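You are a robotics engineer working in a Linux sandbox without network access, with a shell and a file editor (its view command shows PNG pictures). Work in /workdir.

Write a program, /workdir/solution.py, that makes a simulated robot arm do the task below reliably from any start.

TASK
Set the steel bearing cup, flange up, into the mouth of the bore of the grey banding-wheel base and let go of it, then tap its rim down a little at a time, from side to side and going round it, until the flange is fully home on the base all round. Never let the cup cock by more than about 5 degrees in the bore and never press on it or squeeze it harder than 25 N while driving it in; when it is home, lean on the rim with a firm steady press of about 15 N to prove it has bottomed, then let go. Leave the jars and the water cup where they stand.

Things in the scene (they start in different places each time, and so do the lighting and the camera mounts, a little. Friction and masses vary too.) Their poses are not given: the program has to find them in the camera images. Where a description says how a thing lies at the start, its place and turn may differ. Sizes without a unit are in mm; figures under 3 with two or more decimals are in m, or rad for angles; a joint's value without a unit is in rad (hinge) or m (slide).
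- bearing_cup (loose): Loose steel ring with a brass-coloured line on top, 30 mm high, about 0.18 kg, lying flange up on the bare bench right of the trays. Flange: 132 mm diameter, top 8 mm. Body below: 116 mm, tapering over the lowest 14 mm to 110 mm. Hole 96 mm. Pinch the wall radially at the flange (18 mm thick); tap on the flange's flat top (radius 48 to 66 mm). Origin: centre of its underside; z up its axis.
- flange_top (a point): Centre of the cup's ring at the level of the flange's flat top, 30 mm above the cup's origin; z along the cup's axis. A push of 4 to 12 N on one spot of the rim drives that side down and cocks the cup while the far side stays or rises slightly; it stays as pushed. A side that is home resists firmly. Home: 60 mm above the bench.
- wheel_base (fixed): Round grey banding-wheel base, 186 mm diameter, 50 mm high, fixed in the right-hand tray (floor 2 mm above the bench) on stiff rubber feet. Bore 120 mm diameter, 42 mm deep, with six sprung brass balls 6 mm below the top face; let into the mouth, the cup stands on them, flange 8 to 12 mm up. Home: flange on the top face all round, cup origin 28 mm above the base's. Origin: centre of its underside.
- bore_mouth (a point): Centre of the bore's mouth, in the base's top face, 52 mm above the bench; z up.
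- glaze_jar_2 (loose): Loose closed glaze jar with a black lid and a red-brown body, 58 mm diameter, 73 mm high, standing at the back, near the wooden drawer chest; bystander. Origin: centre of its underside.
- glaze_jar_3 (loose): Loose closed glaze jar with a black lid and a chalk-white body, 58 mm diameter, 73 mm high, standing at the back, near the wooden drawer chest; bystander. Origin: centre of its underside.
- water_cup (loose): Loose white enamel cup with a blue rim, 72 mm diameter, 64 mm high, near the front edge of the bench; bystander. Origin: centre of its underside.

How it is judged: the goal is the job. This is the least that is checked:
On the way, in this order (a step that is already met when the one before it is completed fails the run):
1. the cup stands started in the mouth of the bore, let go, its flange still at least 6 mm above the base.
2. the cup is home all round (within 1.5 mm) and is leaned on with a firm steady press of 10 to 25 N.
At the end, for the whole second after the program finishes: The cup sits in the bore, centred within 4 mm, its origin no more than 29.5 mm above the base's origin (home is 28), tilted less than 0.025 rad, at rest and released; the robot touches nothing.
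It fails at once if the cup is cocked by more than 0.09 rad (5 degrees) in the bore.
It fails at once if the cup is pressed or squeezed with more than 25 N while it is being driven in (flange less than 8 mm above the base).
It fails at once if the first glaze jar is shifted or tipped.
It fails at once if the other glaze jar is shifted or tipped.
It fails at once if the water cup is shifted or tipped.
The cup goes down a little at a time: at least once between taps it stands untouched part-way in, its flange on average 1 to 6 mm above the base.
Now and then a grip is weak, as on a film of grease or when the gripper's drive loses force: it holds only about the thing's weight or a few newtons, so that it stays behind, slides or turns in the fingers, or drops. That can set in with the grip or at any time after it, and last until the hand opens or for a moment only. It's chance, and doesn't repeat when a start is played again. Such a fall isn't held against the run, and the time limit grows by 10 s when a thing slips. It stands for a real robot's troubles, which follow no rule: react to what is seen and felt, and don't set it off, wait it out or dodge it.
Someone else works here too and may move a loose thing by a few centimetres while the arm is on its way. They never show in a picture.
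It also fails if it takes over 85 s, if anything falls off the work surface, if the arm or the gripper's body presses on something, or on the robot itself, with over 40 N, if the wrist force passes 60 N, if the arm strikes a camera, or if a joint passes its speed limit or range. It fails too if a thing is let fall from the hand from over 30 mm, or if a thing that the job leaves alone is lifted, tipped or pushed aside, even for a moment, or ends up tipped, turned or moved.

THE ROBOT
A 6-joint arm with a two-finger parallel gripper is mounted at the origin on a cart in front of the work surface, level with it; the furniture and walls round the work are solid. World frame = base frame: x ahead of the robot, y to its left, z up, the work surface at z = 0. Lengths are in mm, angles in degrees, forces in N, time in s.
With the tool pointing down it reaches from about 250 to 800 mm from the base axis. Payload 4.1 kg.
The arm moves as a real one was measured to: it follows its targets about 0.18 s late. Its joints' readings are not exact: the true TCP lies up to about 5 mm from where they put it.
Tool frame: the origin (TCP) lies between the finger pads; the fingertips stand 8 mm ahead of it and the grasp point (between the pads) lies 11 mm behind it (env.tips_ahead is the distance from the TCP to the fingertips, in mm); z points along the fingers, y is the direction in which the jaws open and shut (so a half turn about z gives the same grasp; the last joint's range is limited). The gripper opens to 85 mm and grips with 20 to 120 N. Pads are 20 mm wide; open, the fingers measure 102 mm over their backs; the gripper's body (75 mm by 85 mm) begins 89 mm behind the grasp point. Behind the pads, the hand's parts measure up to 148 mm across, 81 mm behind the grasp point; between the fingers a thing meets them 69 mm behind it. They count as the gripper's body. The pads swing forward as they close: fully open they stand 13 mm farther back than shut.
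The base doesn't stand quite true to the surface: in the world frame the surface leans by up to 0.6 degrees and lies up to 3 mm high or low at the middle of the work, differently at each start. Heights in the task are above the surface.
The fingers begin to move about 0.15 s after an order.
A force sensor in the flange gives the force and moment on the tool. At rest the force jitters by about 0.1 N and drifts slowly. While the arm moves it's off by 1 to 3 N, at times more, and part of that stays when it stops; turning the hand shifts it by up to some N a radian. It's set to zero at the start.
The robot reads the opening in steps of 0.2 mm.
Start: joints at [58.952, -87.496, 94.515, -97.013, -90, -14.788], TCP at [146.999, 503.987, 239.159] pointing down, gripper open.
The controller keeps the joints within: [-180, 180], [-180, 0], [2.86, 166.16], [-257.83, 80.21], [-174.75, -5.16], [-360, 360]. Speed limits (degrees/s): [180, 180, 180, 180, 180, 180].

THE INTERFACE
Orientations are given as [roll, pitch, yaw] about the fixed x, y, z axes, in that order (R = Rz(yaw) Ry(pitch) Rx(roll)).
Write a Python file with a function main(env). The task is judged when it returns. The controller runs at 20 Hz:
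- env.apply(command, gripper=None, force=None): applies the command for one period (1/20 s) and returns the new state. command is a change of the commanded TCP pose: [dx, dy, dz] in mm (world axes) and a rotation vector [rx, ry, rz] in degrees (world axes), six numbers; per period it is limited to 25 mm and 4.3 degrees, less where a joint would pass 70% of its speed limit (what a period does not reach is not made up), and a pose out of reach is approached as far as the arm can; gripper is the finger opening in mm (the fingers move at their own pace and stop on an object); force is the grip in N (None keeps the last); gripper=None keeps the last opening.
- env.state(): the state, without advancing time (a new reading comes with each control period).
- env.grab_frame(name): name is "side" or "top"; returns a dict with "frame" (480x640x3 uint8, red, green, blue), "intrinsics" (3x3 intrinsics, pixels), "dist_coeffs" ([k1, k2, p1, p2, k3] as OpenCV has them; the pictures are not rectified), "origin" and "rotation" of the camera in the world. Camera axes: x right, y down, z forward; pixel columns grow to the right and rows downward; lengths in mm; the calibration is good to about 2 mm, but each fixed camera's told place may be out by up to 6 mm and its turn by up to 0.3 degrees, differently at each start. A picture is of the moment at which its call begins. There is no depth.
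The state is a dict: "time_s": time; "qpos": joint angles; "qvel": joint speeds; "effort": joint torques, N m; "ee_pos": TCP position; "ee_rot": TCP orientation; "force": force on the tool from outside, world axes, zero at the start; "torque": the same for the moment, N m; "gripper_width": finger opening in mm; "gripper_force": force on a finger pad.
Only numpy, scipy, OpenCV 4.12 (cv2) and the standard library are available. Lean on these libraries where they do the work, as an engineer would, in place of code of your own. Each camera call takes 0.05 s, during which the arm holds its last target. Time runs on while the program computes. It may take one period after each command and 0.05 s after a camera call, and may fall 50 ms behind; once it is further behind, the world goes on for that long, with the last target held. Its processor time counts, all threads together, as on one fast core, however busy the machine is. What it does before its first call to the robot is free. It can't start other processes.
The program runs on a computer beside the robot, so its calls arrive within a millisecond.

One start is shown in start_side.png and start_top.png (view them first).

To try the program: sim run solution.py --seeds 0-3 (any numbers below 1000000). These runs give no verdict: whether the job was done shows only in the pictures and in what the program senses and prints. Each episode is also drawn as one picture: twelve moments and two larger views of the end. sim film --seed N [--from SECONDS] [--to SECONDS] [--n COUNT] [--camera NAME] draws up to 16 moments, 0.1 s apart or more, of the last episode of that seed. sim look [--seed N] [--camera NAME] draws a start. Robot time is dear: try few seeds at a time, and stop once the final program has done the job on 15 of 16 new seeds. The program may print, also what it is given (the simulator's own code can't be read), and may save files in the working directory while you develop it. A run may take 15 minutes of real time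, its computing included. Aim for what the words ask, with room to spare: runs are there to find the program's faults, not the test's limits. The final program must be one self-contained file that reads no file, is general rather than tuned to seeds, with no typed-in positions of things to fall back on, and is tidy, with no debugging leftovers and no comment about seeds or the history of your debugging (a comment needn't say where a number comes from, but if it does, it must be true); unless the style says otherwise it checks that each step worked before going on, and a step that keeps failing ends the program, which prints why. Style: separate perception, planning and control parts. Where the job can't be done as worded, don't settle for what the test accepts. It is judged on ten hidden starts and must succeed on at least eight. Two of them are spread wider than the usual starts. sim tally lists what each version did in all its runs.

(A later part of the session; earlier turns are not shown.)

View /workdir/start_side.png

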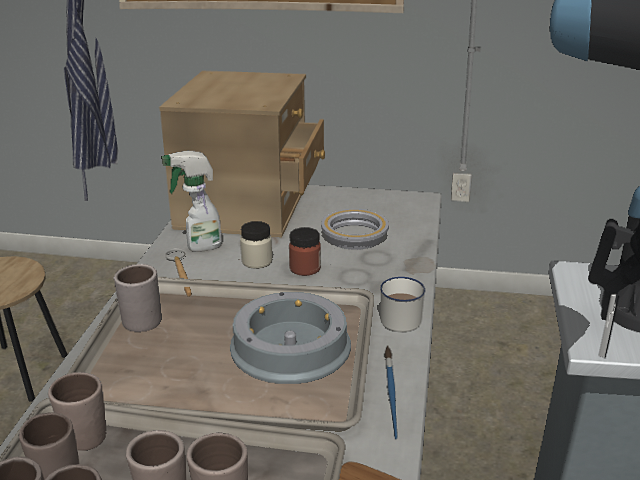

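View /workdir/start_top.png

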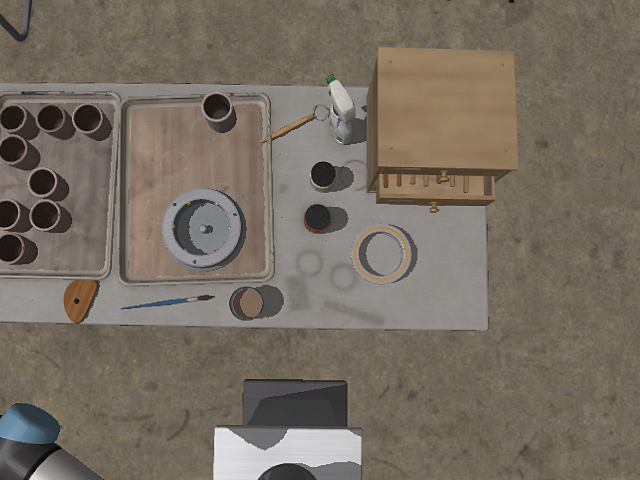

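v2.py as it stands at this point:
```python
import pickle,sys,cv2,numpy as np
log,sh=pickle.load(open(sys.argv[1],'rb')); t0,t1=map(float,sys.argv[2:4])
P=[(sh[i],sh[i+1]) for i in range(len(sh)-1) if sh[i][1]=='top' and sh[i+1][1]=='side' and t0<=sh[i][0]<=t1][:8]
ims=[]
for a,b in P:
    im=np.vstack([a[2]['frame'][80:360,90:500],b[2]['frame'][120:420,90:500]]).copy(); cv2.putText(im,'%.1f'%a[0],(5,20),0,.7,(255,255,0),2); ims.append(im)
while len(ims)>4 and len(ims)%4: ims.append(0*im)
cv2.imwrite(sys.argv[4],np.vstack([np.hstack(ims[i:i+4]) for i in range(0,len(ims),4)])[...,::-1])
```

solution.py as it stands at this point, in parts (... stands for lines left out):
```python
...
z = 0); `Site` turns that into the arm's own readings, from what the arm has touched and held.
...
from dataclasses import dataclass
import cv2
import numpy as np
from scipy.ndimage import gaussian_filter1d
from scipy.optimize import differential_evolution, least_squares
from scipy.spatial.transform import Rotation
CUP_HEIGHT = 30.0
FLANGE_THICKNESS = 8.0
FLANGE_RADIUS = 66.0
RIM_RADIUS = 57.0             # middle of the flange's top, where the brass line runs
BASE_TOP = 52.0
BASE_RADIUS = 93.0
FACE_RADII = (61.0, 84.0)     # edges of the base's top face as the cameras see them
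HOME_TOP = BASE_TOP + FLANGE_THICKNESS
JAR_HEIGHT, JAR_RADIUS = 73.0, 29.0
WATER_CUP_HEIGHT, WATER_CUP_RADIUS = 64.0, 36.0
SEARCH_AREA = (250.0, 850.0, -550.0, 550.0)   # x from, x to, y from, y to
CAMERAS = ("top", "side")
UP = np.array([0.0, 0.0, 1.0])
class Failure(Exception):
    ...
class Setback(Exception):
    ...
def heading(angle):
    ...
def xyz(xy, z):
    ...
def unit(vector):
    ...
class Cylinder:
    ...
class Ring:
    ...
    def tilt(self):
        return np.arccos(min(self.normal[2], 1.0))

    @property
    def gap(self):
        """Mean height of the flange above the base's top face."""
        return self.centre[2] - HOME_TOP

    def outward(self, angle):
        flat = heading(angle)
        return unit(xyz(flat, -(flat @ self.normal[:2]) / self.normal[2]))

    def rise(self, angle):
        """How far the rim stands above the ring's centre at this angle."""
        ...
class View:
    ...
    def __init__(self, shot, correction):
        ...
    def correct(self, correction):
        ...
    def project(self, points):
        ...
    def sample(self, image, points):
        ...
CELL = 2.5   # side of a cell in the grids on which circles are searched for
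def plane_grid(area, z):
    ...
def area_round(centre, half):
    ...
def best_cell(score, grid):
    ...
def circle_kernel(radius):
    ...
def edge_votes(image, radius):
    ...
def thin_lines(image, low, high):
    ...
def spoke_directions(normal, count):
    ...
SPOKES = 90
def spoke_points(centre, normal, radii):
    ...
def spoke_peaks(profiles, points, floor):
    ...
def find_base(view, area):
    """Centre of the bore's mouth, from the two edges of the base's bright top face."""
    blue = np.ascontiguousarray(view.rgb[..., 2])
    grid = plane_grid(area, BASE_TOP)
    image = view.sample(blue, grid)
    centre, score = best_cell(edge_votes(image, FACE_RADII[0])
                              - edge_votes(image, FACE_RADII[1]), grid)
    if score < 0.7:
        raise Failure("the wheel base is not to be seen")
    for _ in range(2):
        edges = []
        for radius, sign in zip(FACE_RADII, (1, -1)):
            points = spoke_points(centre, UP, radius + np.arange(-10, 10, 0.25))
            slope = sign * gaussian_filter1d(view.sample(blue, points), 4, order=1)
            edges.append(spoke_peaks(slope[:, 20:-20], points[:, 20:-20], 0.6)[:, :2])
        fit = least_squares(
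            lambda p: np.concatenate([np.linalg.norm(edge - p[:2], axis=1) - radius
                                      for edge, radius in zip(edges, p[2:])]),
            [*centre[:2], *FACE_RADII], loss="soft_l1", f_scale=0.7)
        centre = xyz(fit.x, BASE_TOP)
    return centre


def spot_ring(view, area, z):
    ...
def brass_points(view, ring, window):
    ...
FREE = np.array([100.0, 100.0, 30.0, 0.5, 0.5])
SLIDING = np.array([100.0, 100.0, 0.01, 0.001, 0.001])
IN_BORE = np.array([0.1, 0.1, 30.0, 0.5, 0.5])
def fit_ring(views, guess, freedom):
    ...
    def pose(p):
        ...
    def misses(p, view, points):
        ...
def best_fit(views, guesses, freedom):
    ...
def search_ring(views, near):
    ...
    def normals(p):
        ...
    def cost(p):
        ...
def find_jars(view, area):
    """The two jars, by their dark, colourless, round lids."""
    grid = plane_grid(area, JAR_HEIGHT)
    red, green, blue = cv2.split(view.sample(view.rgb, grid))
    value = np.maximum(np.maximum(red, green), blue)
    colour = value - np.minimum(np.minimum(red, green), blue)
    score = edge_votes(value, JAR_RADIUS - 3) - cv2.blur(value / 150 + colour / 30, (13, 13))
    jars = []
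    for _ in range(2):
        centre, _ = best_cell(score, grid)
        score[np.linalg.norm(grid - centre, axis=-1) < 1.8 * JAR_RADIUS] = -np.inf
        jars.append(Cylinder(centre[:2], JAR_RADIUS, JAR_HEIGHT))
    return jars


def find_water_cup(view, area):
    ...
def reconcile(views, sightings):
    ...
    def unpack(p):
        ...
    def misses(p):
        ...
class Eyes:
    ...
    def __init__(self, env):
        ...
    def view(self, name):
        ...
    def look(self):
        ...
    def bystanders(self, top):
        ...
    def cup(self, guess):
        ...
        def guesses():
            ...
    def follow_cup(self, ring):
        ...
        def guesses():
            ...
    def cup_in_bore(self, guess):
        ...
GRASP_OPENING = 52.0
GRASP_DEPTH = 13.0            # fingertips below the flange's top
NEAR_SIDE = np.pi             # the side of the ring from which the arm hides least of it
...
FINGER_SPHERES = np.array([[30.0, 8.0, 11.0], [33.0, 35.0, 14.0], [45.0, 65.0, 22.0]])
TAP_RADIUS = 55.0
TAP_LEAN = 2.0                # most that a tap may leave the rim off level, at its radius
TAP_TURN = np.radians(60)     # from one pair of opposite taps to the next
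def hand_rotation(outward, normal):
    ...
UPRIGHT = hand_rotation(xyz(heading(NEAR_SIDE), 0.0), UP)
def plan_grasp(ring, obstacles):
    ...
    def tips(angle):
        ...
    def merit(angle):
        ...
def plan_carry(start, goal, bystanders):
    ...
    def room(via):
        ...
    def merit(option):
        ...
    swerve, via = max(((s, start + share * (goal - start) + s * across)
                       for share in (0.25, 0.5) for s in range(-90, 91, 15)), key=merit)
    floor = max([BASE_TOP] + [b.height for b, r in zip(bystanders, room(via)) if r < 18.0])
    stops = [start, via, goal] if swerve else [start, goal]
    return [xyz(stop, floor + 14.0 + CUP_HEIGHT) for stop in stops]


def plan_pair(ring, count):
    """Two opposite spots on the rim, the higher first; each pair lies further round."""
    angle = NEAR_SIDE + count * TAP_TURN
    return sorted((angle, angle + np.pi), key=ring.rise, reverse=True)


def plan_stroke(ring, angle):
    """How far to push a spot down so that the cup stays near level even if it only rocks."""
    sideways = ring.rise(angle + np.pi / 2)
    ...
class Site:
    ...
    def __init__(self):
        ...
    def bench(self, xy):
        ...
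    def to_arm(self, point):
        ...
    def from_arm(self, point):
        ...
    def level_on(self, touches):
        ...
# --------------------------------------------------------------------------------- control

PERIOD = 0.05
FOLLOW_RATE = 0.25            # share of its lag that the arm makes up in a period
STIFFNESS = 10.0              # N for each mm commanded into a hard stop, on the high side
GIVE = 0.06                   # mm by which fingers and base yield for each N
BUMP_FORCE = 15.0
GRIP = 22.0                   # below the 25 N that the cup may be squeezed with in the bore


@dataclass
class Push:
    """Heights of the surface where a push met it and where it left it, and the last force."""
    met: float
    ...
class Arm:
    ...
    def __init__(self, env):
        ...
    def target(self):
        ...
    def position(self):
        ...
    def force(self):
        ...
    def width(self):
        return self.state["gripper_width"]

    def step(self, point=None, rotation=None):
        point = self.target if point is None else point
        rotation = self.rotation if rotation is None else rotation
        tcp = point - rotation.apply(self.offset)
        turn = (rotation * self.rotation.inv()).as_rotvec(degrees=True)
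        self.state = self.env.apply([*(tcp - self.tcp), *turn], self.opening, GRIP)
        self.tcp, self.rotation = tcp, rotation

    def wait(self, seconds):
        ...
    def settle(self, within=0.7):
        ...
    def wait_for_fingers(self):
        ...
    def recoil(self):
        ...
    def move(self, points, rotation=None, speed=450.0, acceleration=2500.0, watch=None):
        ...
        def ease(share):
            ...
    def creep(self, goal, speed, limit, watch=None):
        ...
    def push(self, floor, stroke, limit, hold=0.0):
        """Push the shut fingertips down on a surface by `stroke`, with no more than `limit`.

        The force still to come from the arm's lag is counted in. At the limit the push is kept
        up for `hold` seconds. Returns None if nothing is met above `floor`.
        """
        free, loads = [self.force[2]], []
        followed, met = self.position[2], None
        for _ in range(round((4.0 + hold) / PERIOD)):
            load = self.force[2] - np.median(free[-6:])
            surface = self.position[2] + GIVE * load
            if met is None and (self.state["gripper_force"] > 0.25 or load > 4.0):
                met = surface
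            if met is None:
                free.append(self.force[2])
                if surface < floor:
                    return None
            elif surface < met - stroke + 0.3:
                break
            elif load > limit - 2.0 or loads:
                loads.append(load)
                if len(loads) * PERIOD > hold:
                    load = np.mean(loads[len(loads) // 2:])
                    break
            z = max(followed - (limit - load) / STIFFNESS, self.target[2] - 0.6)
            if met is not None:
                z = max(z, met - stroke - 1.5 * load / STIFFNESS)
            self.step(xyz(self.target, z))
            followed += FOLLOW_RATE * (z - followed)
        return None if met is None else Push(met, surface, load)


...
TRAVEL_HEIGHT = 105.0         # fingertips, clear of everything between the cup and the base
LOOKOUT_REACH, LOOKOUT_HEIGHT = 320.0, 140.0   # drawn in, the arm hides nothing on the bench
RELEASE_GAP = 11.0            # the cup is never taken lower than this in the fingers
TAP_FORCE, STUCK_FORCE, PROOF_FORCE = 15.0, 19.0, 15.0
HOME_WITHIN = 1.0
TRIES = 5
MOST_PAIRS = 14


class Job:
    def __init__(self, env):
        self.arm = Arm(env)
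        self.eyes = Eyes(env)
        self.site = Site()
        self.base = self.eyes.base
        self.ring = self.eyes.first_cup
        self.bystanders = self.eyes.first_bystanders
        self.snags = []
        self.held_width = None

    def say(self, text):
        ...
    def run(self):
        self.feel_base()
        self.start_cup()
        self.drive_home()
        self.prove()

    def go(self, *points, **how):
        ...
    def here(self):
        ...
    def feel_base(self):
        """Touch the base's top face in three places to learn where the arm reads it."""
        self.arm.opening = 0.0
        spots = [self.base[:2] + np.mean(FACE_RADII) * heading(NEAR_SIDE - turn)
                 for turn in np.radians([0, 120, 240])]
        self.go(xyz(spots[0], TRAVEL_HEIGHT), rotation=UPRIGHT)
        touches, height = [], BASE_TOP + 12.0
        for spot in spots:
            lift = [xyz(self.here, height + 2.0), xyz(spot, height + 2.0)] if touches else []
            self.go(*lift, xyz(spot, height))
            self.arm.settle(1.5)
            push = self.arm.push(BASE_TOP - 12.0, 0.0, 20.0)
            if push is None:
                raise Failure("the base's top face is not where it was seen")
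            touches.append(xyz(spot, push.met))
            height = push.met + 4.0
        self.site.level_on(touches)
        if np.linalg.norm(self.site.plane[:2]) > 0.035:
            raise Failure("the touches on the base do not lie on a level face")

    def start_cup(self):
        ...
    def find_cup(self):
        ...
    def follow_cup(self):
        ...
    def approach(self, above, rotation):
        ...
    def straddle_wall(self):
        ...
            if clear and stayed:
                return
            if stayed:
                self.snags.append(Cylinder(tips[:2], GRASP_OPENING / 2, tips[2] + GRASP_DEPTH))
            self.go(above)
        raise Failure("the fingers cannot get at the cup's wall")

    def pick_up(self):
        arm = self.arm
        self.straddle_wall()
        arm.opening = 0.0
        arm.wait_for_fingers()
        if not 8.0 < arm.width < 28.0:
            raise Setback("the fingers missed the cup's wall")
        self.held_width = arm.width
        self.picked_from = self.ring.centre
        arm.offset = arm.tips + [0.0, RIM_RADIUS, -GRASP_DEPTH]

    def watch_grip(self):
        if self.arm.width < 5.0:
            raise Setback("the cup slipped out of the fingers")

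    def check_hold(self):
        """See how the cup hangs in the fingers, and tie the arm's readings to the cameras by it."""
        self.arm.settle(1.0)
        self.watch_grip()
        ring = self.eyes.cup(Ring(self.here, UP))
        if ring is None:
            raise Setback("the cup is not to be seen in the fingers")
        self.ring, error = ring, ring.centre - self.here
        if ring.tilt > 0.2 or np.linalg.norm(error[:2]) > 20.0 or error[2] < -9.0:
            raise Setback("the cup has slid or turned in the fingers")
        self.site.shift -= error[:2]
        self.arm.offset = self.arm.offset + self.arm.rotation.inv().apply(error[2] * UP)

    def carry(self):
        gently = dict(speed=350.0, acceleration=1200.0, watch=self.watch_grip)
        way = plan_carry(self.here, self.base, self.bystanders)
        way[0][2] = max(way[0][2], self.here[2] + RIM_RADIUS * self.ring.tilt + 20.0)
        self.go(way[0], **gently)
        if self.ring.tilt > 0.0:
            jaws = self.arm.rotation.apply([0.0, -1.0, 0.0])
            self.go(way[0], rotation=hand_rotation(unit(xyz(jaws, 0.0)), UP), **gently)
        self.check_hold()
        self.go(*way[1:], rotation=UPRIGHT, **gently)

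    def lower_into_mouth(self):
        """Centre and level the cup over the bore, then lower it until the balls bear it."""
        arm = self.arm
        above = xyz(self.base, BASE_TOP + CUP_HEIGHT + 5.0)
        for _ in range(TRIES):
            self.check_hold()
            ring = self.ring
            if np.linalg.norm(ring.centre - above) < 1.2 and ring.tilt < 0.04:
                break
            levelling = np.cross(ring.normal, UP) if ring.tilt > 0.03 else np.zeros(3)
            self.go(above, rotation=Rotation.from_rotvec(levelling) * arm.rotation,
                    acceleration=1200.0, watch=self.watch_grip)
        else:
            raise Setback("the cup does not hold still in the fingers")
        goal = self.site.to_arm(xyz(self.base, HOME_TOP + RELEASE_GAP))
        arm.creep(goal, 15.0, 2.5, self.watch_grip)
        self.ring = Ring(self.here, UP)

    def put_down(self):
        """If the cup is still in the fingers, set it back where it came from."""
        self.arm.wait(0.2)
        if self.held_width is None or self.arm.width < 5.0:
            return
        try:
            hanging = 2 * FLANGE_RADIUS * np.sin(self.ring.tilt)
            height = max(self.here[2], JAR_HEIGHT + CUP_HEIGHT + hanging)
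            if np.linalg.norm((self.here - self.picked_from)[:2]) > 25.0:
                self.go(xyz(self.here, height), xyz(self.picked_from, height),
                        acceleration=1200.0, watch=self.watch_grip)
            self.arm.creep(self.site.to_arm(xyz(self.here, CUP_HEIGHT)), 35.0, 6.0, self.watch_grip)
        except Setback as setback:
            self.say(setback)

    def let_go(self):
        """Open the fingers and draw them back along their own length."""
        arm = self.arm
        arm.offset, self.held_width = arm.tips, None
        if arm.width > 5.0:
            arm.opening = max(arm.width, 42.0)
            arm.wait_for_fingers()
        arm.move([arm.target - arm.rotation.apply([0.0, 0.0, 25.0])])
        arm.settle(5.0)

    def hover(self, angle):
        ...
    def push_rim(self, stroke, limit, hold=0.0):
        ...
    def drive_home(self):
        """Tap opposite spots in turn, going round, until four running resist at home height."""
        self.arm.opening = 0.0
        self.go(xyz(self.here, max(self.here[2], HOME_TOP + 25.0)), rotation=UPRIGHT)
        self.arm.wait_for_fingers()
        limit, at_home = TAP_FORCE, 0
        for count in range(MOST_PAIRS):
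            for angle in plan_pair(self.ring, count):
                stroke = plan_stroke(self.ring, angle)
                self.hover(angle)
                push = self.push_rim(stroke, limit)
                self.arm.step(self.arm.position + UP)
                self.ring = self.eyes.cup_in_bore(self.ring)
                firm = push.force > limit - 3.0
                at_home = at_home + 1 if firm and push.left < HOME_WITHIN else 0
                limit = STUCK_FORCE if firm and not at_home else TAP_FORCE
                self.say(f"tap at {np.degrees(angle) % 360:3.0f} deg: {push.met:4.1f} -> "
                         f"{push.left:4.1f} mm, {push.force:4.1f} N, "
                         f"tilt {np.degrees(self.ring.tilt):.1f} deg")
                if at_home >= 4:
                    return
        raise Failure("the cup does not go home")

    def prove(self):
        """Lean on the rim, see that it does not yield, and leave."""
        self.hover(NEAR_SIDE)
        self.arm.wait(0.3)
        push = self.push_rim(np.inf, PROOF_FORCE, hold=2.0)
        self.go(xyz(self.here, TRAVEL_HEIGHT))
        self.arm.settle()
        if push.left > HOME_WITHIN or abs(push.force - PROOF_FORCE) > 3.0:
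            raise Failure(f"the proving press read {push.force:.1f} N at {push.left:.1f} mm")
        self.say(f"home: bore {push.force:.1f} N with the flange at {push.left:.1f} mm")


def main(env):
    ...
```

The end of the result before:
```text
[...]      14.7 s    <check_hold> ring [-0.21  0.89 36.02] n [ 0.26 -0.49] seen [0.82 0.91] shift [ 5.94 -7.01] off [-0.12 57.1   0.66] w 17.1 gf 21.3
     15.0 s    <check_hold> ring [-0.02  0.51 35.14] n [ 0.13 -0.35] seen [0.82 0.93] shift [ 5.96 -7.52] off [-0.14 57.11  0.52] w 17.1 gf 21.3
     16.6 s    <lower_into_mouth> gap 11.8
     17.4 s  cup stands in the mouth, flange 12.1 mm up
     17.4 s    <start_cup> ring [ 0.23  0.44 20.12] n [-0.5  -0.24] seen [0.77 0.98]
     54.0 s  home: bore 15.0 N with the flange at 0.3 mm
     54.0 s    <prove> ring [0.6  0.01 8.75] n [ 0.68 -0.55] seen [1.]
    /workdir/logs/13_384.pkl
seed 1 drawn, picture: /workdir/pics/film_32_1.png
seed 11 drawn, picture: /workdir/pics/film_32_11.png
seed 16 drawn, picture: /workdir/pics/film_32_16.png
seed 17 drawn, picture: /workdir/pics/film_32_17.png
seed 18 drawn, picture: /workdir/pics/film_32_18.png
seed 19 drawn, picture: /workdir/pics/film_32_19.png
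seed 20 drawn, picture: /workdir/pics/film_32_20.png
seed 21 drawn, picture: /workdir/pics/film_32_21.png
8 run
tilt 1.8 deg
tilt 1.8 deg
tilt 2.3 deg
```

```bash
cd /workdir; python3 v2.py logs/13_384.pkl 10 18 z.png; python3 - <<'E'
import pickle,cv2,numpy as np
log,sh=pickle.load(open('logs/13_384.pkl','rb'))
I=[cv2.resize(s[2]['frame'][230:380,150:350],None,fx=2,fy=2) for s in sh if s[0]>19][-10:]
cv2.imwrite('m.png',np.vstack([np.hstack(I[:5]),np.hstack(I[5:])])[...,::-1])
s=open('solution.py').read()
def R(a,b):
    global s
    assert s.count(a)==1,(a,s.count(a)); s=s.replace(a,b)
R('GRIP = 22.0','GRIP = 21.0')
R('        self.held_width = None\n','        self.picked_from = None     # where the cup lay, while it is in the fingers\n        self.cup_axis = -UP         # the held cup\'s axis in the hand\'s frame\n')
R('''        self.held_width = arm.width
        self.picked_from = self.ring.centre
''','''        self.picked_from, self.cup_axis = self.ring.centre, -UP
''')
R('if self.held_width is None or','if self.picked_from is None or')
R('arm.offset, self.held_width =','arm.offset, self.picked_from =')
R('ring.tilt > 0.2 or np.linalg.norm(error[:2]) > 20.0 or error[2] < -9.0','ring.tilt > 0.3 or np.linalg.norm(error[:2]) > 20.0 or error[2] < -18.0')
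R('''error[2] * UP)
''','''error[2] * UP)
        if ring.tilt > 0.03:
            self.cup_axis = self.arm.rotation.inv().apply(ring.normal)

    def levelled(self, rotation):
        """The hand rotation nearest to this one at which the held cup is level."""
        return Rotation.align_vectors(UP, rotation.apply(self.cup_axis))[0] * rotation
''')
R('''        if self.ring.tilt > 0.0:
            jaws = self.arm.rotation.apply([0.0, -1.0, 0.0])
            self.go(way[0], rotation=hand_rotation(unit(xyz(jaws, 0.0)), UP), **gently)
        self.check_hold()
        self.go(*way[1:], rotation=UPRIGHT, **gently)
''','''        self.level_cup()
        self.check_hold()
        self.level_cup()
        self.go(*way[1:], rotation=self.levelled(UPRIGHT), **gently)
''')
R('''    def carry(self):
''','''    def level_cup(self):
        if self.ring.tilt > 0.06:
            self.go(self.here, rotation=self.levelled(self.arm.rotation), watch=self.watch_grip)

    def carry(self):
''')
R('''            levelling = np.cross(ring.normal, UP) if ring.tilt > 0.03 else np.zeros(3)
            self.go(above, rotation=Rotation.from_rotvec(levelling) * arm.rotation,
''','''            self.go(above, rotation=self.levelled(arm.rotation),
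''')
open('solution.py','w').write(s)
E
cat > faults.py <<'E'
_st={}
_c=Job.carry
def _carry(self): _st.setdefault('job',self); _st.setdefault('from',self.ring.centre.copy()); _c(self)
Job.carry=_carry
def _fault(s,c,g,f):
    j=_st.get('job')
    if j is None: return c,g,f
    kind,val,op=FAULTS[_SH[0][2]['frame'][0].sum()%1000]; t=j.arm.state['time_s']
    p=j.site.from_arm(j.arm.position); d=np.linalg.norm((p-j.base)[:2])
    if 't' not in _st and {'z':p[2]>val,'d':d<val,'low':d<5 and p[2]<val}[kind]: _st['t']=t; print('FAULT',kind,val,op,t,p)
    if 't' in _st and t<_st['t']+.5 and g==0: g=op
    return c,g,f
E
(cat solution.py hooks.py faults.py; echo "FAULTS={868:('z',33,22),38:('d',260,22),691:('d',180,21),225:('d',110,22),659:('d',40,22),892:('low',85,21)}") > dev.py; sim run dev.py --seeds 1,11,16-19 > out.txt; grep -v "tap at" out.txt
```

View /workdir/m.png

```text
seed 1: ran (62.63 s, 0.43 s of it while the program computed)
  peaks (forces smoothed over 0.04 s; joint_speed as a share of its limit): {'wrist_N': 16.81, 'joint_speed': 0.35}
  printed:
      7.0 s    <feel_base> slope [-0.34  0.11] z 2.4
     11.0 s    <pick_up> w 18.3
    FAULT z 33 22 11.2583 [544.29 -53.79  35.98]
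     11.9 s    <check_hold> ring [-142.42 -244.26  -21.84] n [ 0.54 -0.71] seen [0.58 1.  ] shift [0. 0.] off [ 0. 57. -5.] w 22.1 gf 0.0
     11.9 s  the cup has slid or turned in the fingers
     15.9 s    <pick_up> w 17.1
     16.8 s    <check_hold> ring [-148.84 -236.21   40.98] n [ 1.63 -1.32] seen [0.64 0.97] shift [ 6.43 -8.09] off [ 0.   57.   -1.98] w 16.9 gf 18.7
     18.4 s    <check_hold> ring [-0.74 -1.82 45.41] n [ 0.23 -0.09] seen [0.67 0.79] shift [ 7.17 -6.27] off [-0.03 57.04 -3.39] w 16.9 gf 18.6
     19.1 s    <check_hold> ring [ 0.05  0.3  35.84] n [ 0.38 -0.1 ] seen [0.67 0.82] shift [ 7.12 -6.57] off [-0.05 57.06 -4.23] w 16.9 gf 18.6
     20.7 s    <lower_into_mouth> gap 12.3
     21.5 s  cup stands in the mouth, flange 13.0 mm up
     21.5 s    <start_cup> ring [ 0.63  1.19 20.97] n [-0.01  0.76] seen [0.64 0.81]
     61.2 s  home: bore 14.9 N with the flange at 0.4 mm
     61.2 s    <prove> ring [0.53 0.01 9.08] n [ 0.73 -0.94] seen [0.99]
    /workdir/logs/16_868.pkl
seed 11: ran (64.93 s, 0.53 s of it while the program computed)
  peaks (forces smoothed over 0.04 s; joint_speed as a share of its limit): {'wrist_N': 16.41, 'joint_speed': 0.38}
  printed:
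      7.1 s    <feel_base> slope [ 0.88 -0.22] z 0.2
     11.2 s    <pick_up> w 16.7
     12.2 s    <check_hold> ring [-137.64 -319.19   62.62] n [ 1.28 -0.73] seen [0.6  0.96] shift [ 1.52 -1.96] off [-0.   57.   -2.62] w 16.5 gf 19.1
    FAULT d 260 22 13.3167 [493.02   4.4  116.99]
     14.1 s  the cup slipped out of the fingers
     19.9 s    <pick_up> w 16.9
     20.9 s    <check_hold> ring [-123.33 -116.73   54.72] n [0.34 2.62] seen [0.48 0.94] shift [ 2.31 -1.92] off [-0.   57.   -3.72] w 16.9 gf 22.3
     22.3 s    <check_hold> ring [ 0.   -1.33 56.83] n [-0.74 -1.55] seen [0.58 0.93] shift [ 2.31 -0.59] off [ 0.03 57.02 -4.54] w 16.9 gf 22.3
     23.0 s    <check_hold> ring [ 0.14  0.47 35.79] n [ 0.02 -0.11] seen [0.6  0.93] shift [ 2.17 -1.06] off [ 0.04 57.04 -5.33] w 16.9 gf 22.3
     24.6 s    <lower_into_mouth> gap 11.0
     25.4 s  cup stands in the mouth, flange 11.8 mm up
     25.4 s    <start_cup> ring [ 0.31  1.34 19.77] n [-0.42 -0.11] seen [0.61 0.97]
     63.5 s  home: bore 15.0 N with the flange at 0.4 mm
     63.5 s    <prove> ring [0.95 0.02 7.56] n [-0.11 -0.24] seen [1.]
    /workdir/logs/17_38.pkl
seed 16: ran (66.58 s, 0.63 s of it while the program computed)
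  peaks (forces smoothed over 0.04 s; joint_speed as a share of its limit): {'wrist_N': 16.42, 'joint_speed': 0.35}; upsets: ['bearing_cup was moved 20 mm at 7.2 s']
  printed:
      6.6 s    <feel_base> slope [ 0.46 -0.04] z 5.0
     12.1 s    <pick_up> w 16.5
     13.0 s    <check_hold> ring [-110.78 -308.81   42.68] n [0.65 0.11] seen [0.61 0.96] shift [ 2.74 -0.48] off [-0.   57.   -3.68] w 16.5 gf 22.5
    FAULT d 180 21 14.0167 [578.86  67.59  95.44]
     14.9 s    <check_hold> ring [-110.78 -308.81   42.68] n [0.65 0.11] seen [0.61 0.96] shift [ 2.74 -0.48] off [-0.   57.   -3.68] w 0.0 gf 0.4
     14.9 s    <lower_into_mouth> gap 36.0
     14.9 s  the cup slipped out of the fingers
     20.9 s    <pick_up> w 16.4
     22.0 s    <check_hold> ring [ -80.49 -108.51   51.02] n [-1.91 -4.47] seen [0.71 0.78] shift [ 2.91 -0.14] off [ 0.   57.   -2.47] w 16.4 gf 21.9
     23.7 s    <check_hold> ring [-0.28 -1.2  46.1 ] n [-0.94  3.91] seen [0.73 0.94] shift [3.19 1.06] off [-0.16 57.07 -4.56] w 16.4 gf 21.9
     24.2 s    <check_hold> ring [ 0.3   0.47 35.72] n [-0.14  0.25] seen [0.68 0.93] shift [2.9  0.59] off [-0.17 57.08 -5.29] w 16.4 gf 21.9
     25.8 s    <lower_into_mouth> gap 12.3
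     26.6 s  cup stands in the mouth, flange 12.8 mm up
     26.6 s    <start_cup> ring [ 0.01  0.79 20.8 ] n [-0.71 -0.01] seen [0.64 0.96]
     65.2 s  home: bore 14.9 N with the flange at 0.4 mm
     65.2 s    <prove> ring [0.62 0.01 9.23] n [-0.07 -0.41] seen [1.]
    /workdir/logs/18_691.pkl
seed 17: ran (59.77 s, 0.32 s of it while the program computed)
  peaks (forces smoothed over 0.04 s; joint_speed as a share of its limit): {'wrist_N': 16.08, 'joint_speed': 0.34}
  printed:
      6.3 s    <feel_base> slope [0.73 0.93] z 7.0
     10.6 s    <pick_up> w 17.1
     11.5 s    <check_hold> ring [-184.54 -344.32   42.34] n [ 0.82 -0.59] seen [0.71 0.97] shift [6.51 1.5 ] off [-0.   57.   -3.34] w 17.1 gf 21.4
    FAULT d 110 22 12.925 [585.11 160.69  95.88]
     13.6 s    <check_hold> ring [-20.98 -36.2   30.33] n [ 0.11 -0.06] seen [0.46 0.9 ] shift [6.51 1.5 ] off [-0.   57.   -3.34] w 16.0 gf 0.0
     13.6 s    <lower_into_mouth> gap 36.0
     13.6 s  the cup has slid or turned in the fingers
     17.4 s    <pick_up> w 17.3
     18.1 s    <check_hold> ring [-20.17 -38.03  46.94] n [2.84 3.41] seen [0.66 0.92] shift [5.71 3.26] off [ 0.   57.01 -1.82] w 17.1 gf 20.2
     19.2 s    <check_hold> ring [-0.05 -0.7  44.24] n [ 0.06 -0.04] seen [0.63 0.92] shift [5.76 3.96] off [ 0.01 57.02 -2.06] w 17.1 gf 20.2
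     19.7 s    <check_hold> ring [ 0.08  0.48 35.64] n [ 0.1  -0.04] seen [0.63 0.92] shift [5.68 3.49] off [ 0.05 57.05 -2.7 ] w 17.1 gf 20.2
     21.3 s    <lower_into_mouth> gap 12.1
     22.1 s  cup stands in the mouth, flange 12.6 mm up
     22.1 s    <start_cup> ring [-0.26  0.35 20.61] n [-0.57 -0.68] seen [0.66 0.96]
     58.3 s  home: bore 14.9 N with the flange at 0.4 mm
     58.3 s    <prove> ring [0.28 0.02 9.18] n [-0.05 -0.39] seen [1.]
    /workdir/logs/15_225.pkl
seed 18: ran (62.89 s, 0.19 s of it while the program computed)
  peaks (forces smoothed over 0.04 s; joint_speed as a share of its limit): {'wrist_N': 16.47, 'joint_speed': 0.34}; upsets: ['bearing_cup was moved 35 mm at 7.4 s']
  printed:
      6.4 s    <feel_base> slope [1.31 0.33] z 6.1
     12.1 s    <pick_up> w 16.9
     13.0 s    <check_hold> ring [-108.12 -332.94   41.58] n [ 1.36 -1.31] seen [0.6  0.96] shift [ 1.69 -4.78] off [-0.   57.   -2.58] w 16.5 gf 19.1
    FAULT d 40 22 14.5667 [602.35 205.98  95.84]
     15.0 s    <check_hold> ring [-1.39 -1.15 23.25] n [ 5.3 10.8] seen [0.68 0.84] shift [ 1.69 -4.78] off [-0.   57.   -2.58] w 22.1 gf 0.0
     15.0 s    <lower_into_mouth> gap 36.0
     15.0 s  the cup has slid or turned in the fingers
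     15.4 s  the cup slipped out of the fingers
     18.8 s    <pick_up> w 16.4
     19.6 s    <check_hold> ring [-1.67 -2.73 53.54] n [1.16 1.58] seen [0.53 0.94] shift [ 1.93 -3.22] off [ 0.   57.   -4.23] w 16.4 gf 21.2
     20.3 s    <check_hold> ring [ 0.22  0.32 44.57] n [-0.7  -0.72] seen [0.64 0.93] shift [ 1.71 -3.54] off [ 0.01 57.02 -4.79] w 16.4 gf 21.2
     20.9 s    <check_hold> ring [-0.06  0.21 35.41] n [-0.72 -0.79] seen [0.64 0.92] shift [ 1.77 -3.74] off [ 0.02 57.03 -5.2 ] w 16.4 gf 21.2
     22.3 s    <lower_into_mouth> gap 13.5
     23.1 s  cup stands in the mouth, flange 13.7 mm up
     23.1 s    <start_cup> ring [-0.48  1.26 21.65] n [-1.28 -1.01] seen [0.66 0.96]
     61.5 s  home: bore 15.0 N with the flange at 0.4 mm
     61.5 s    <prove> ring [0.35 0.02 9.34] n [-0.39 -0.5 ] seen [1.]
    /workdir/logs/20_659.pkl
seed 19: ran (57.69 s, 0.19 s of it while the program computed)
  peaks (forces smoothed over 0.04 s; joint_speed as a share of its limit): {'wrist_N': 16.38, 'joint_speed': 0.33}
  printed:
      6.5 s    <feel_base> slope [0.95 0.68] z 5.3
     10.5 s    <pick_up> w 16.7
     11.4 s    <check_hold> ring [ -81.13 -311.65   42.61] n [ 0.31 -0.75] seen [0.62 0.97] shift [-2.71 -4.22] off [-0.   57.   -3.61] w 16.7 gf 20.2
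     13.2 s    <check_hold> ring [-0.39 -2.99 46.44] n [ 0.62 -0.54] seen [0.67 0.93] shift [-2.32 -1.22] off [-0.   57.   -6.06] w 16.7 gf 20.2
     13.8 s    <check_hold> ring [-0.06  0.66 35.7 ] n [ 0.59 -0.6 ] seen [0.66 0.93] shift [-2.27 -1.88] off [-0.   57.   -6.76] w 16.7 gf 20.2
    FAULT low 85 21 14.4167 [631.18 254.25  84.9 ]
     15.2 s    <lower_into_mouth> gap 15.1
     16.0 s  cup stands in the mouth, flange 11.9 mm up
     16.0 s    <start_cup> ring [ 0.47  1.02 19.9 ] n [ 2.71 -1.57] seen [0.56 0.96]
     56.3 s  home: bore 15.0 N with the flange at 0.3 mm
     56.3 s    <prove> ring [0.35 0.02 9.3 ] n [-0.27 -0.6 ] seen [1.]
    /workdir/logs/19_892.pkl
seed 1 drawn, picture: /workdir/pics/film_38_1.png
seed 11 drawn, picture: /workdir/pics/film_38_11.png
seed 16 drawn, picture: /workdir/pics/film_38_16.png
seed 17 drawn, picture: /workdir/pics/film_38_17.png
seed 18 drawn, picture: /workdir/pics/film_38_18.png
seed 19 drawn, picture: /workdir/pics/film_38_19.png
6 run
```

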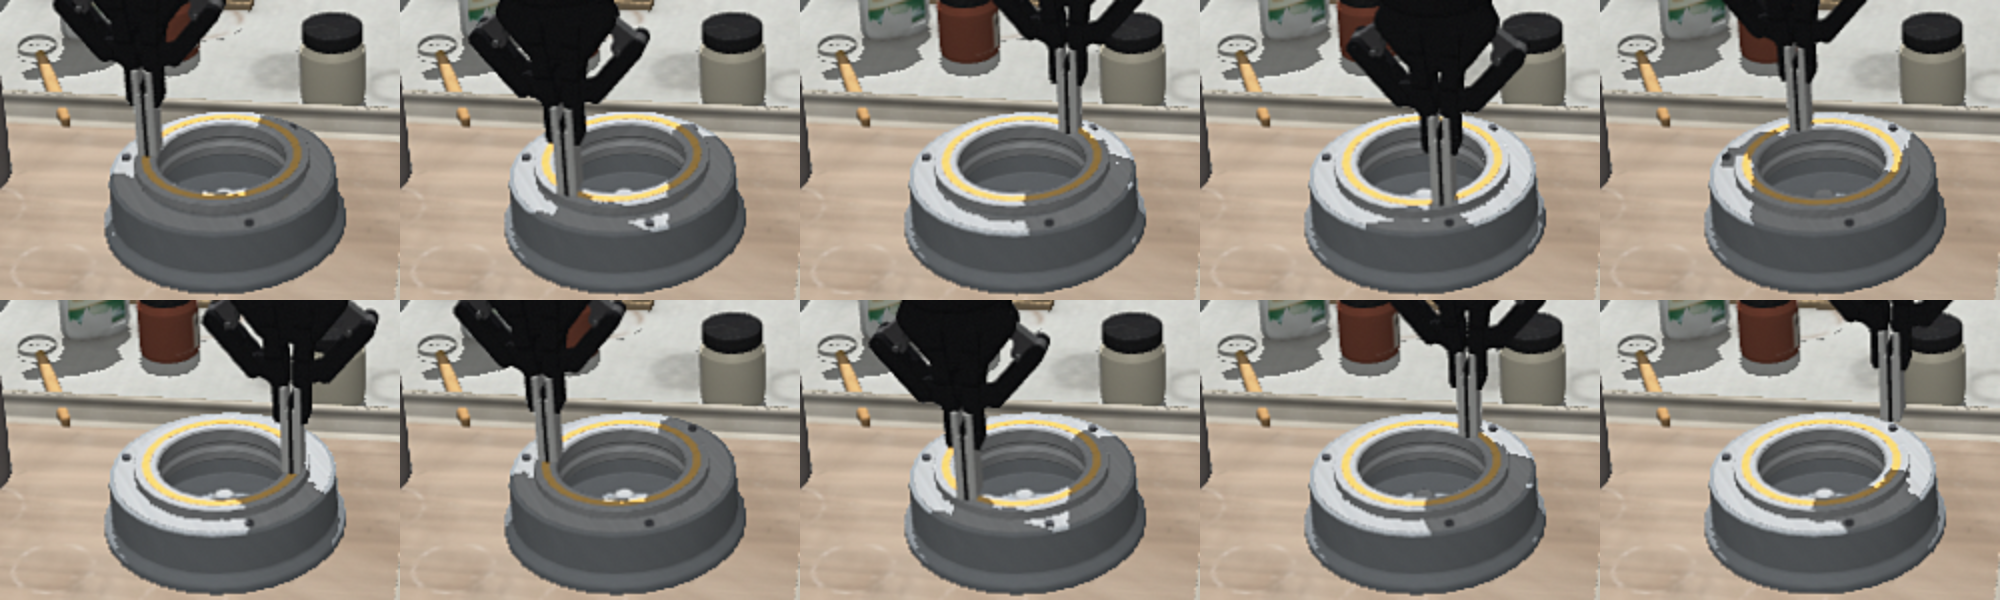

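```bash
cd /workdir; python3 - <<'E'
s=open('solution.py').read()
def R(a,b):
    global s
    assert s.count(a)==1,(a,s.count(a)); s=s.replace(a,b)
R('if self.picked_from is None or self.arm.width < 5.0:','if self.picked_from is None or self.arm.empty or self.arm.pad_force < 0.5:')
R('''        if self.arm.width < 5.0:
            raise''','''        if self.arm.empty:
            raise''')
R('if arm.width > 5.0:','if not arm.empty:')
R('''        return self.state["gripper_width"]
''','''        return self.state["gripper_width"]

    @property
    def empty(self):
        return self.width < 5.0

    @property
    def pad_force(self):
        return self.state["gripper_force"]
''')
R('(self.state["gripper_force"] > 0.25','(self.pad_force > 0.25')
R('''def plan_pair(ring, count):
    """Two opposite spots on the rim, the higher first; each pair lies further round."""
    angle = NEAR_SIDE + count * TAP_TURN
''','''def plan_pair(ring, first_angle, count):
    """Two opposite spots on the rim, the higher first; each pair lies further round."""
    angle = first_angle + count * TAP_TURN
''')
R('plan_pair(self.ring, count)','plan_pair(self.ring, first_angle, count)')
R('''        limit, at_home = TAP_FORCE, 0
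''','''        first_angle, limit, at_home = self.ring.uphill, TAP_FORCE, 0
''')
R('''    def outward(self, angle):''','''    @property
    def uphill(self):
        """The angle at which the rim is highest."""
        return np.arctan2(-self.normal[1], -self.normal[0])

    def outward(self, angle):''')
R('[], BASE_TOP + 12.0','[], BASE_TOP + 14.0')
R('''        self.drive_home()
        self.prove()
''','''        for _ in range(2):
            self.drive_home()
            if self.prove():
                return
        raise Failure("the cup does not bear the proving press")
''')
R('''        if push.left > HOME_WITHIN or abs(push.force - PROOF_FORCE) > 3.0:
            raise Failure(f"the proving press read {push.force:.1f} N at {push.left:.1f} mm")
        self.say(f"home: bore {push.force:.1f} N with the flange at {push.left:.1f} mm")
''','''        self.ring = self.eyes.cup_in_bore(self.ring)
        home = (push.left < HOME_WITHIN and abs(push.force - PROOF_FORCE) < 3.0
                and self.ring.gap < 3.0 and self.ring.tilt < 0.04)
        self.say(f"{'home' if home else 'not home'}: leaned on with {push.force:.1f} N, "
                 f"flange {push.left:.1f} mm up")
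        return home
''')
R('"""Lean on the rim, see that it does not yield, and leave."""','"""Lean on the rim and leave; True if it did not yield and is seen to lie flat."""')
R('''    def pick_up(self):
''','''    def pick_up(self):
        """Pinch the wall; from here on the arm's working point is the ring's centre."""
''')
R('''    def carry(self):
''','''    def carry(self):
        """Lift the cup, check the hold and take it to above the bore."""
''')
R('''class Job:
''','''class Job:
    """The steps of the task, in order."""

''')
open('solution.py','w').write(s)
E
awk 'length>100{print FILENAME": "FNR}' solution.py; sed -n '/--- the job/,$p' solution.py; sim run solution.py --seeds 100-107 > out.txt; grep -v "tap at\|printed\|drawn" out.txt; grep -o "tilt.*" out.txt | sort | tail -3
```

```text
solution.py: 398
solution.py: 593
solution.py: 778
# --------------------------------------------------------------------------------- the job

TRAVEL_HEIGHT = 105.0         # fingertips, clear of everything between the cup and the base
LOOKOUT_REACH, LOOKOUT_HEIGHT = 320.0, 140.0   # drawn in, the arm hides nothing on the bench
RELEASE_GAP = 11.0            # the cup is never taken lower than this in the fingers
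TAP_FORCE, STUCK_FORCE, PROOF_FORCE = 15.0, 19.0, 15.0
HOME_WITHIN = 1.0
TRIES = 5
MOST_PAIRS = 14


class Job:
    """The steps of the task, in order."""

    def __init__(self, env):
        self.arm = Arm(env)
        self.eyes = Eyes(env)
        self.site = Site()
        self.base = self.eyes.base
        self.ring = self.eyes.first_cup
        self.bystanders = self.eyes.first_bystanders
        self.snags = []
        self.picked_from = None     # where the cup lay, while it is in the fingers
        self.cup_axis = -UP         # the held cup's axis in the hand's frame

    def say(self, text):
        print(f"{self.arm.state['time_s']:5.1f} s  {text}")

    def run(self):
        self.feel_base()
        self.start_cup()
        for _ in range(2):
            self.drive_home()
            if self.prove():
                return
        raise Failure("the cup does not bear the proving press")

    def go(self, *points, **how):
        self.arm.move([self.site.to_arm(point) for point in points], **how)

    @property
    def here(self):
        return self.site.from_arm(self.arm.target)

    def feel_base(self):
        """Touch the base's top face in three places to learn where the arm reads it."""
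        self.arm.opening = 0.0
        spots = [self.base[:2] + np.mean(FACE_RADII) * heading(NEAR_SIDE - turn)
                 for turn in np.radians([0, 120, 240])]
        self.go(xyz(spots[0], TRAVEL_HEIGHT), rotation=UPRIGHT)
        touches, height = [], BASE_TOP + 14.0
        for spot in spots:
            lift = [xyz(self.here, height + 2.0), xyz(spot, height + 2.0)] if touches else []
            self.go(*lift, xyz(spot, height))
            self.arm.settle(1.5)
            push = self.arm.push(BASE_TOP - 12.0, 0.0, 20.0)
            if push is None:
                raise Failure("the base's top face is not where it was seen")
            touches.append(xyz(spot, push.met))
            height = push.met + 4.0
        self.site.level_on(touches)
        if np.linalg.norm(self.site.plane[:2]) > 0.035:
            raise Failure("the touches on the base do not lie on a level face")

    def start_cup(self):
        """Get the cup to stand in the mouth of the bore, starting afresh after a setback."""
        for _ in range(TRIES):
            try:
                self.pick_up()
                self.carry()
                self.lower_into_mouth()
            except Setback as setback:
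                self.say(setback)
                self.put_down()
            self.let_go()
            self.find_cup()
            off_centre = np.linalg.norm((self.ring.centre - self.base)[:2])
            if off_centre < 4.0 and self.ring.gap < 17.0 and self.ring.tilt < 0.1:
                self.say(f"cup stands in the mouth, flange {self.ring.gap:.1f} mm up")
                return
        raise Failure(f"the cup does not stand in the bore after {TRIES} tries")

    def find_cup(self):
        """Look for the loose cup, taking the arm out of the way if it hides it."""
        ring = self.eyes.cup(self.ring)
        if ring is None:
            height = max(self.here[2], LOOKOUT_HEIGHT)
            self.go(xyz(self.here, height), xyz(LOOKOUT_REACH * unit(self.base[:2]), height),
                    rotation=UPRIGHT)
            self.arm.settle(5.0)
            ring = self.eyes.cup(self.ring)
        if ring is None:
            raise Failure("the cup is not to be seen lying flange up")
        lies_flat = ring.tilt < 0.06 and abs(ring.centre[2] - CUP_HEIGHT) < 4.0
        self.ring = Ring(xyz(ring.centre, CUP_HEIGHT), UP) if lies_flat else ring

    def follow_cup(self):
        """Bring the cup's place up to date; returns how far it has moved."""
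        before, ring = self.ring, self.eyes.follow_cup(self.ring)
        if ring is None:
            raise Setback("the cup is no longer where it was seen")
        self.ring = Ring(ring.centre, before.normal)
        return np.linalg.norm(ring.centre - before.centre)

    def approach(self, above, rotation):
        """Bring the open fingers over the rim, from on high unless they are nearly there."""
        self.arm.opening = GRASP_OPENING
        if np.linalg.norm(above - self.here) > 12.0:
            height = max(TRAVEL_HEIGHT, above[2] + 25.0)
            self.go(xyz(self.here, max(height, self.here[2])),
                    above + (height - above[2]) * self.ring.normal, rotation=rotation)
        self.go(above, rotation=rotation, speed=200.0)
        self.arm.settle(2.0)

    def straddle_wall(self):
        """Put a finger each side of the cup's wall, following the cup if it is moved meanwhile."""
        base = Cylinder(self.base[:2], BASE_RADIUS, BASE_TOP)
        for _ in range(TRIES):
            tips, rotation = plan_grasp(self.ring, [base] + self.bystanders + self.snags)
            above = tips + (GRASP_DEPTH + 12.0) * self.ring.normal
            self.approach(above, rotation)
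            self.bystanders = self.eyes.first_bystanders + self.eyes.bystanders(self.eyes.view("top"))
            if self.follow_cup() > 3.0:
                continue
            clear = self.arm.creep(self.site.to_arm(tips), 30.0, 5.0)
            stayed = self.follow_cup() < 5.0
            if clear and stayed:
                return
            if stayed:
                self.snags.append(Cylinder(tips[:2], GRASP_OPENING / 2, tips[2] + GRASP_DEPTH))
            self.go(above)
        raise Failure("the fingers cannot get at the cup's wall")

    def pick_up(self):
        """Pinch the wall; from here on the arm's working point is the ring's centre."""
        arm = self.arm
        self.straddle_wall()
        arm.opening = 0.0
        arm.wait_for_fingers()
        if not 8.0 < arm.width < 28.0:
            raise Setback("the fingers missed the cup's wall")
        self.picked_from, self.cup_axis = self.ring.centre, -UP
        arm.offset = arm.tips + [0.0, RIM_RADIUS, -GRASP_DEPTH]

    def watch_grip(self):
        if self.arm.empty:
            raise Setback("the cup slipped out of the fingers")

    def check_hold(self):
        """See how the cup hangs in the fingers, and tie the arm's readings to the cameras by it."""
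        self.arm.settle(1.0)
        self.watch_grip()
        ring = self.eyes.cup(Ring(self.here, UP))
        if ring is None:
            raise Setback("the cup is not to be seen in the fingers")
        self.ring, error = ring, ring.centre - self.here
        if ring.tilt > 0.3 or np.linalg.norm(error[:2]) > 20.0 or error[2] < -18.0:
            raise Setback("the cup has slid or turned in the fingers")
        self.site.shift -= error[:2]
        self.arm.offset = self.arm.offset + self.arm.rotation.inv().apply(error[2] * UP)
        if ring.tilt > 0.03:
            self.cup_axis = self.arm.rotation.inv().apply(ring.normal)

    def levelled(self, rotation):
        """The hand rotation nearest to this one at which the held cup is level."""
        return Rotation.align_vectors(UP, rotation.apply(self.cup_axis))[0] * rotation

    def level_cup(self):
        if self.ring.tilt > 0.06:
            self.go(self.here, rotation=self.levelled(self.arm.rotation), watch=self.watch_grip)

    def carry(self):
        """Lift the cup, check the hold and take it to above the bore."""
        gently = dict(speed=350.0, acceleration=1200.0, watch=self.watch_grip)
        way = plan_carry(self.here, self.base, self.bystanders)
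        way[0][2] = max(way[0][2], self.here[2] + RIM_RADIUS * self.ring.tilt + 20.0)
        self.go(way[0], **gently)
        self.level_cup()
        self.check_hold()
        self.level_cup()
        self.go(*way[1:], rotation=self.levelled(UPRIGHT), **gently)

    def lower_into_mouth(self):
        """Centre and level the cup over the bore, then lower it until the balls bear it."""
        arm = self.arm
        above = xyz(self.base, BASE_TOP + CUP_HEIGHT + 5.0)
        for _ in range(TRIES):
            self.check_hold()
            ring = self.ring
            if np.linalg.norm(ring.centre - above) < 1.2 and ring.tilt < 0.04:
                break
            self.go(above, rotation=self.levelled(arm.rotation),
                    acceleration=1200.0, watch=self.watch_grip)
        else:
            raise Setback("the cup does not hold still in the fingers")
        goal = self.site.to_arm(xyz(self.base, HOME_TOP + RELEASE_GAP))
        arm.creep(goal, 15.0, 2.5, self.watch_grip)
        self.ring = Ring(self.here, UP)

    def put_down(self):
        """If the cup is still in the fingers, set it back where it came from."""
        self.arm.wait(0.2)
        if self.picked_from is None or self.arm.empty or self.arm.pad_force < 0.5:
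            return
        try:
            hanging = 2 * FLANGE_RADIUS * np.sin(self.ring.tilt)
            height = max(self.here[2], JAR_HEIGHT + CUP_HEIGHT + hanging)
            if np.linalg.norm((self.here - self.picked_from)[:2]) > 25.0:
                self.go(xyz(self.here, height), xyz(self.picked_from, height),
                        acceleration=1200.0, watch=self.watch_grip)
            self.arm.creep(self.site.to_arm(xyz(self.here, CUP_HEIGHT)), 35.0, 6.0, self.watch_grip)
        except Setback as setback:
            self.say(setback)

    def let_go(self):
        """Open the fingers and draw them back along their own length."""
        arm = self.arm
        arm.offset, self.picked_from = arm.tips, None
        if not arm.empty:
            arm.opening = max(arm.width, 42.0)
            arm.wait_for_fingers()
        arm.move([arm.target - arm.rotation.apply([0.0, 0.0, 25.0])])
        arm.settle(5.0)

    def hover(self, angle):
        """Hop over the cup to just above a spot on its rim."""
        spot = self.base[:2] + TAP_RADIUS * heading(angle)
        top = self.ring.centre[2]
        clear = top + RIM_RADIUS * self.ring.tilt + 5.0
        self.go(xyz(self.here, max(clear, self.here[2])), xyz(spot, clear),
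                xyz(spot, top + self.ring.rise(angle) + 2.5))
        self.arm.settle(2.5)

    def push_rim(self, stroke, limit, hold=0.0):
        """Push on the rim below; returns the push, its heights as gaps under the flange."""
        home = self.site.to_arm(xyz(self.here, HOME_TOP))[2]
        push = self.arm.push(home - 3.0, stroke, limit, hold)
        if push is None:
            raise Failure("the fingertips missed the cup's rim")
        return Push(push.met - home, push.left - home, push.force)

    def drive_home(self):
        """Tap opposite spots in turn, going round, until four running resist at home height."""
        self.arm.opening = 0.0
        self.go(xyz(self.here, max(self.here[2], HOME_TOP + 25.0)), rotation=UPRIGHT)
        self.arm.wait_for_fingers()
        first_angle, limit, at_home = self.ring.uphill, TAP_FORCE, 0
        for count in range(MOST_PAIRS):
            for angle in plan_pair(self.ring, first_angle, count):
                stroke = plan_stroke(self.ring, angle)
                self.hover(angle)
                push = self.push_rim(stroke, limit)
                self.arm.step(self.arm.position + UP)
                self.ring = self.eyes.cup_in_bore(self.ring)
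                firm = push.force > limit - 3.0
                at_home = at_home + 1 if firm and push.left < HOME_WITHIN else 0
                limit = STUCK_FORCE if firm and not at_home else TAP_FORCE
                self.say(f"tap at {np.degrees(angle) % 360:3.0f} deg: {push.met:4.1f} -> "
                         f"{push.left:4.1f} mm, {push.force:4.1f} N, "
                         f"tilt {np.degrees(self.ring.tilt):.1f} deg")
                if at_home >= 4:
                    return
        raise Failure("the cup does not go home")

    def prove(self):
        """Lean on the rim and leave; True if it did not yield and is seen to lie flat."""
        self.hover(NEAR_SIDE)
        self.arm.wait(0.3)
        push = self.push_rim(np.inf, PROOF_FORCE, hold=2.0)
        self.go(xyz(self.here, TRAVEL_HEIGHT))
        self.arm.settle()
        self.ring = self.eyes.cup_in_bore(self.ring)
        home = (push.left < HOME_WITHIN and abs(push.force - PROOF_FORCE) < 3.0
                and self.ring.gap < 3.0 and self.ring.tilt < 0.04)
        self.say(f"{'home' if home else 'not home'}: leaned on with {push.force:.1f} N, "
                 f"flange {push.left:.1f} mm up")
        return home


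def main(env):
    try:
        Job(env).run()
    except (Failure, Setback) as reason:
        print(f"Stopped: {reason}")
seed 100: ran (52.43 s, 0.08 s of it while the program computed)
  peaks (forces smoothed over 0.04 s; joint_speed as a share of its limit): {'wrist_N': 16.5, 'joint_speed': 0.33}
     17.1 s  cup stands in the mouth, flange 12.7 mm up
     51.1 s  home: leaned on with 15.0 N, flange 0.3 mm up
seed 101: ran (61.93 s, 0.08 s of it while the program computed)
  peaks (forces smoothed over 0.04 s; joint_speed as a share of its limit): {'wrist_N': 16.34, 'joint_speed': 0.34}
     16.8 s  cup stands in the mouth, flange 12.6 mm up
     60.6 s  home: leaned on with 15.0 N, flange 0.3 mm up
seed 102: ran (66.19 s, 0.09 s of it while the program computed)
  peaks (forces smoothed over 0.04 s; joint_speed as a share of its limit): {'wrist_N': 16.31, 'joint_speed': 0.35}; upsets: ['bearing_cup was moved 26 mm at 7.7 s']
     12.8 s  the cup slipped out of the fingers
     22.5 s  cup stands in the mouth, flange 12.8 mm up
     64.8 s  home: leaned on with 15.0 N, flange 0.4 mm up
seed 103: ran (62.68 s, 0.07 s of it while the program computed)
  peaks (forces smoothed over 0.04 s; joint_speed as a share of its limit): {'wrist_N': 15.72, 'joint_speed': 0.33}; upsets: ['bearing_cup was moved 18 mm at 8.1 s']
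     18.8 s  cup stands in the mouth, flange 13.2 mm up
     61.3 s  home: leaned on with 14.9 N, flange 0.4 mm up
seed 104: ran (60.28 s, 0.07 s of it while the program computed)
  peaks (forces smoothed over 0.04 s; joint_speed as a share of its limit): {'wrist_N': 16.4, 'joint_speed': 0.34}
     17.1 s  cup stands in the mouth, flange 12.7 mm up
     58.9 s  home: leaned on with 14.9 N, flange 0.3 mm up
seed 105: ran (58.14 s, 0.09 s of it while the program computed)
  peaks (forces smoothed over 0.04 s; joint_speed as a share of its limit): {'wrist_N': 16.81, 'joint_speed': 0.34}; upsets: ['bearing_cup was moved 29 mm at 7.7 s']
     18.7 s  cup stands in the mouth, flange 13.1 mm up
     56.8 s  home: leaned on with 15.0 N, flange 0.3 mm up
seed 106: ran (60.08 s, 0.07 s of it while the program computed)
  peaks (forces smoothed over 0.04 s; joint_speed as a share of its limit): {'wrist_N': 15.92, 'joint_speed': 0.35}
     17.0 s  cup stands in the mouth, flange 12.6 mm up
     58.7 s  home: leaned on with 15.0 N, flange 0.4 mm up
seed 107: ran (53.48 s, 0.07 s of it while the program computed)
  peaks (forces smoothed over 0.04 s; joint_speed as a share of its limit): {'wrist_N': 16.27, 'joint_speed': 0.33}
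     18.2 s  cup stands in the mouth, flange 12.6 mm up
     52.1 s  home: leaned on with 15.0 N, flange 0.4 mm up
8 run
tilt 1.6 deg
tilt 1.7 deg
tilt 1.7 deg
```

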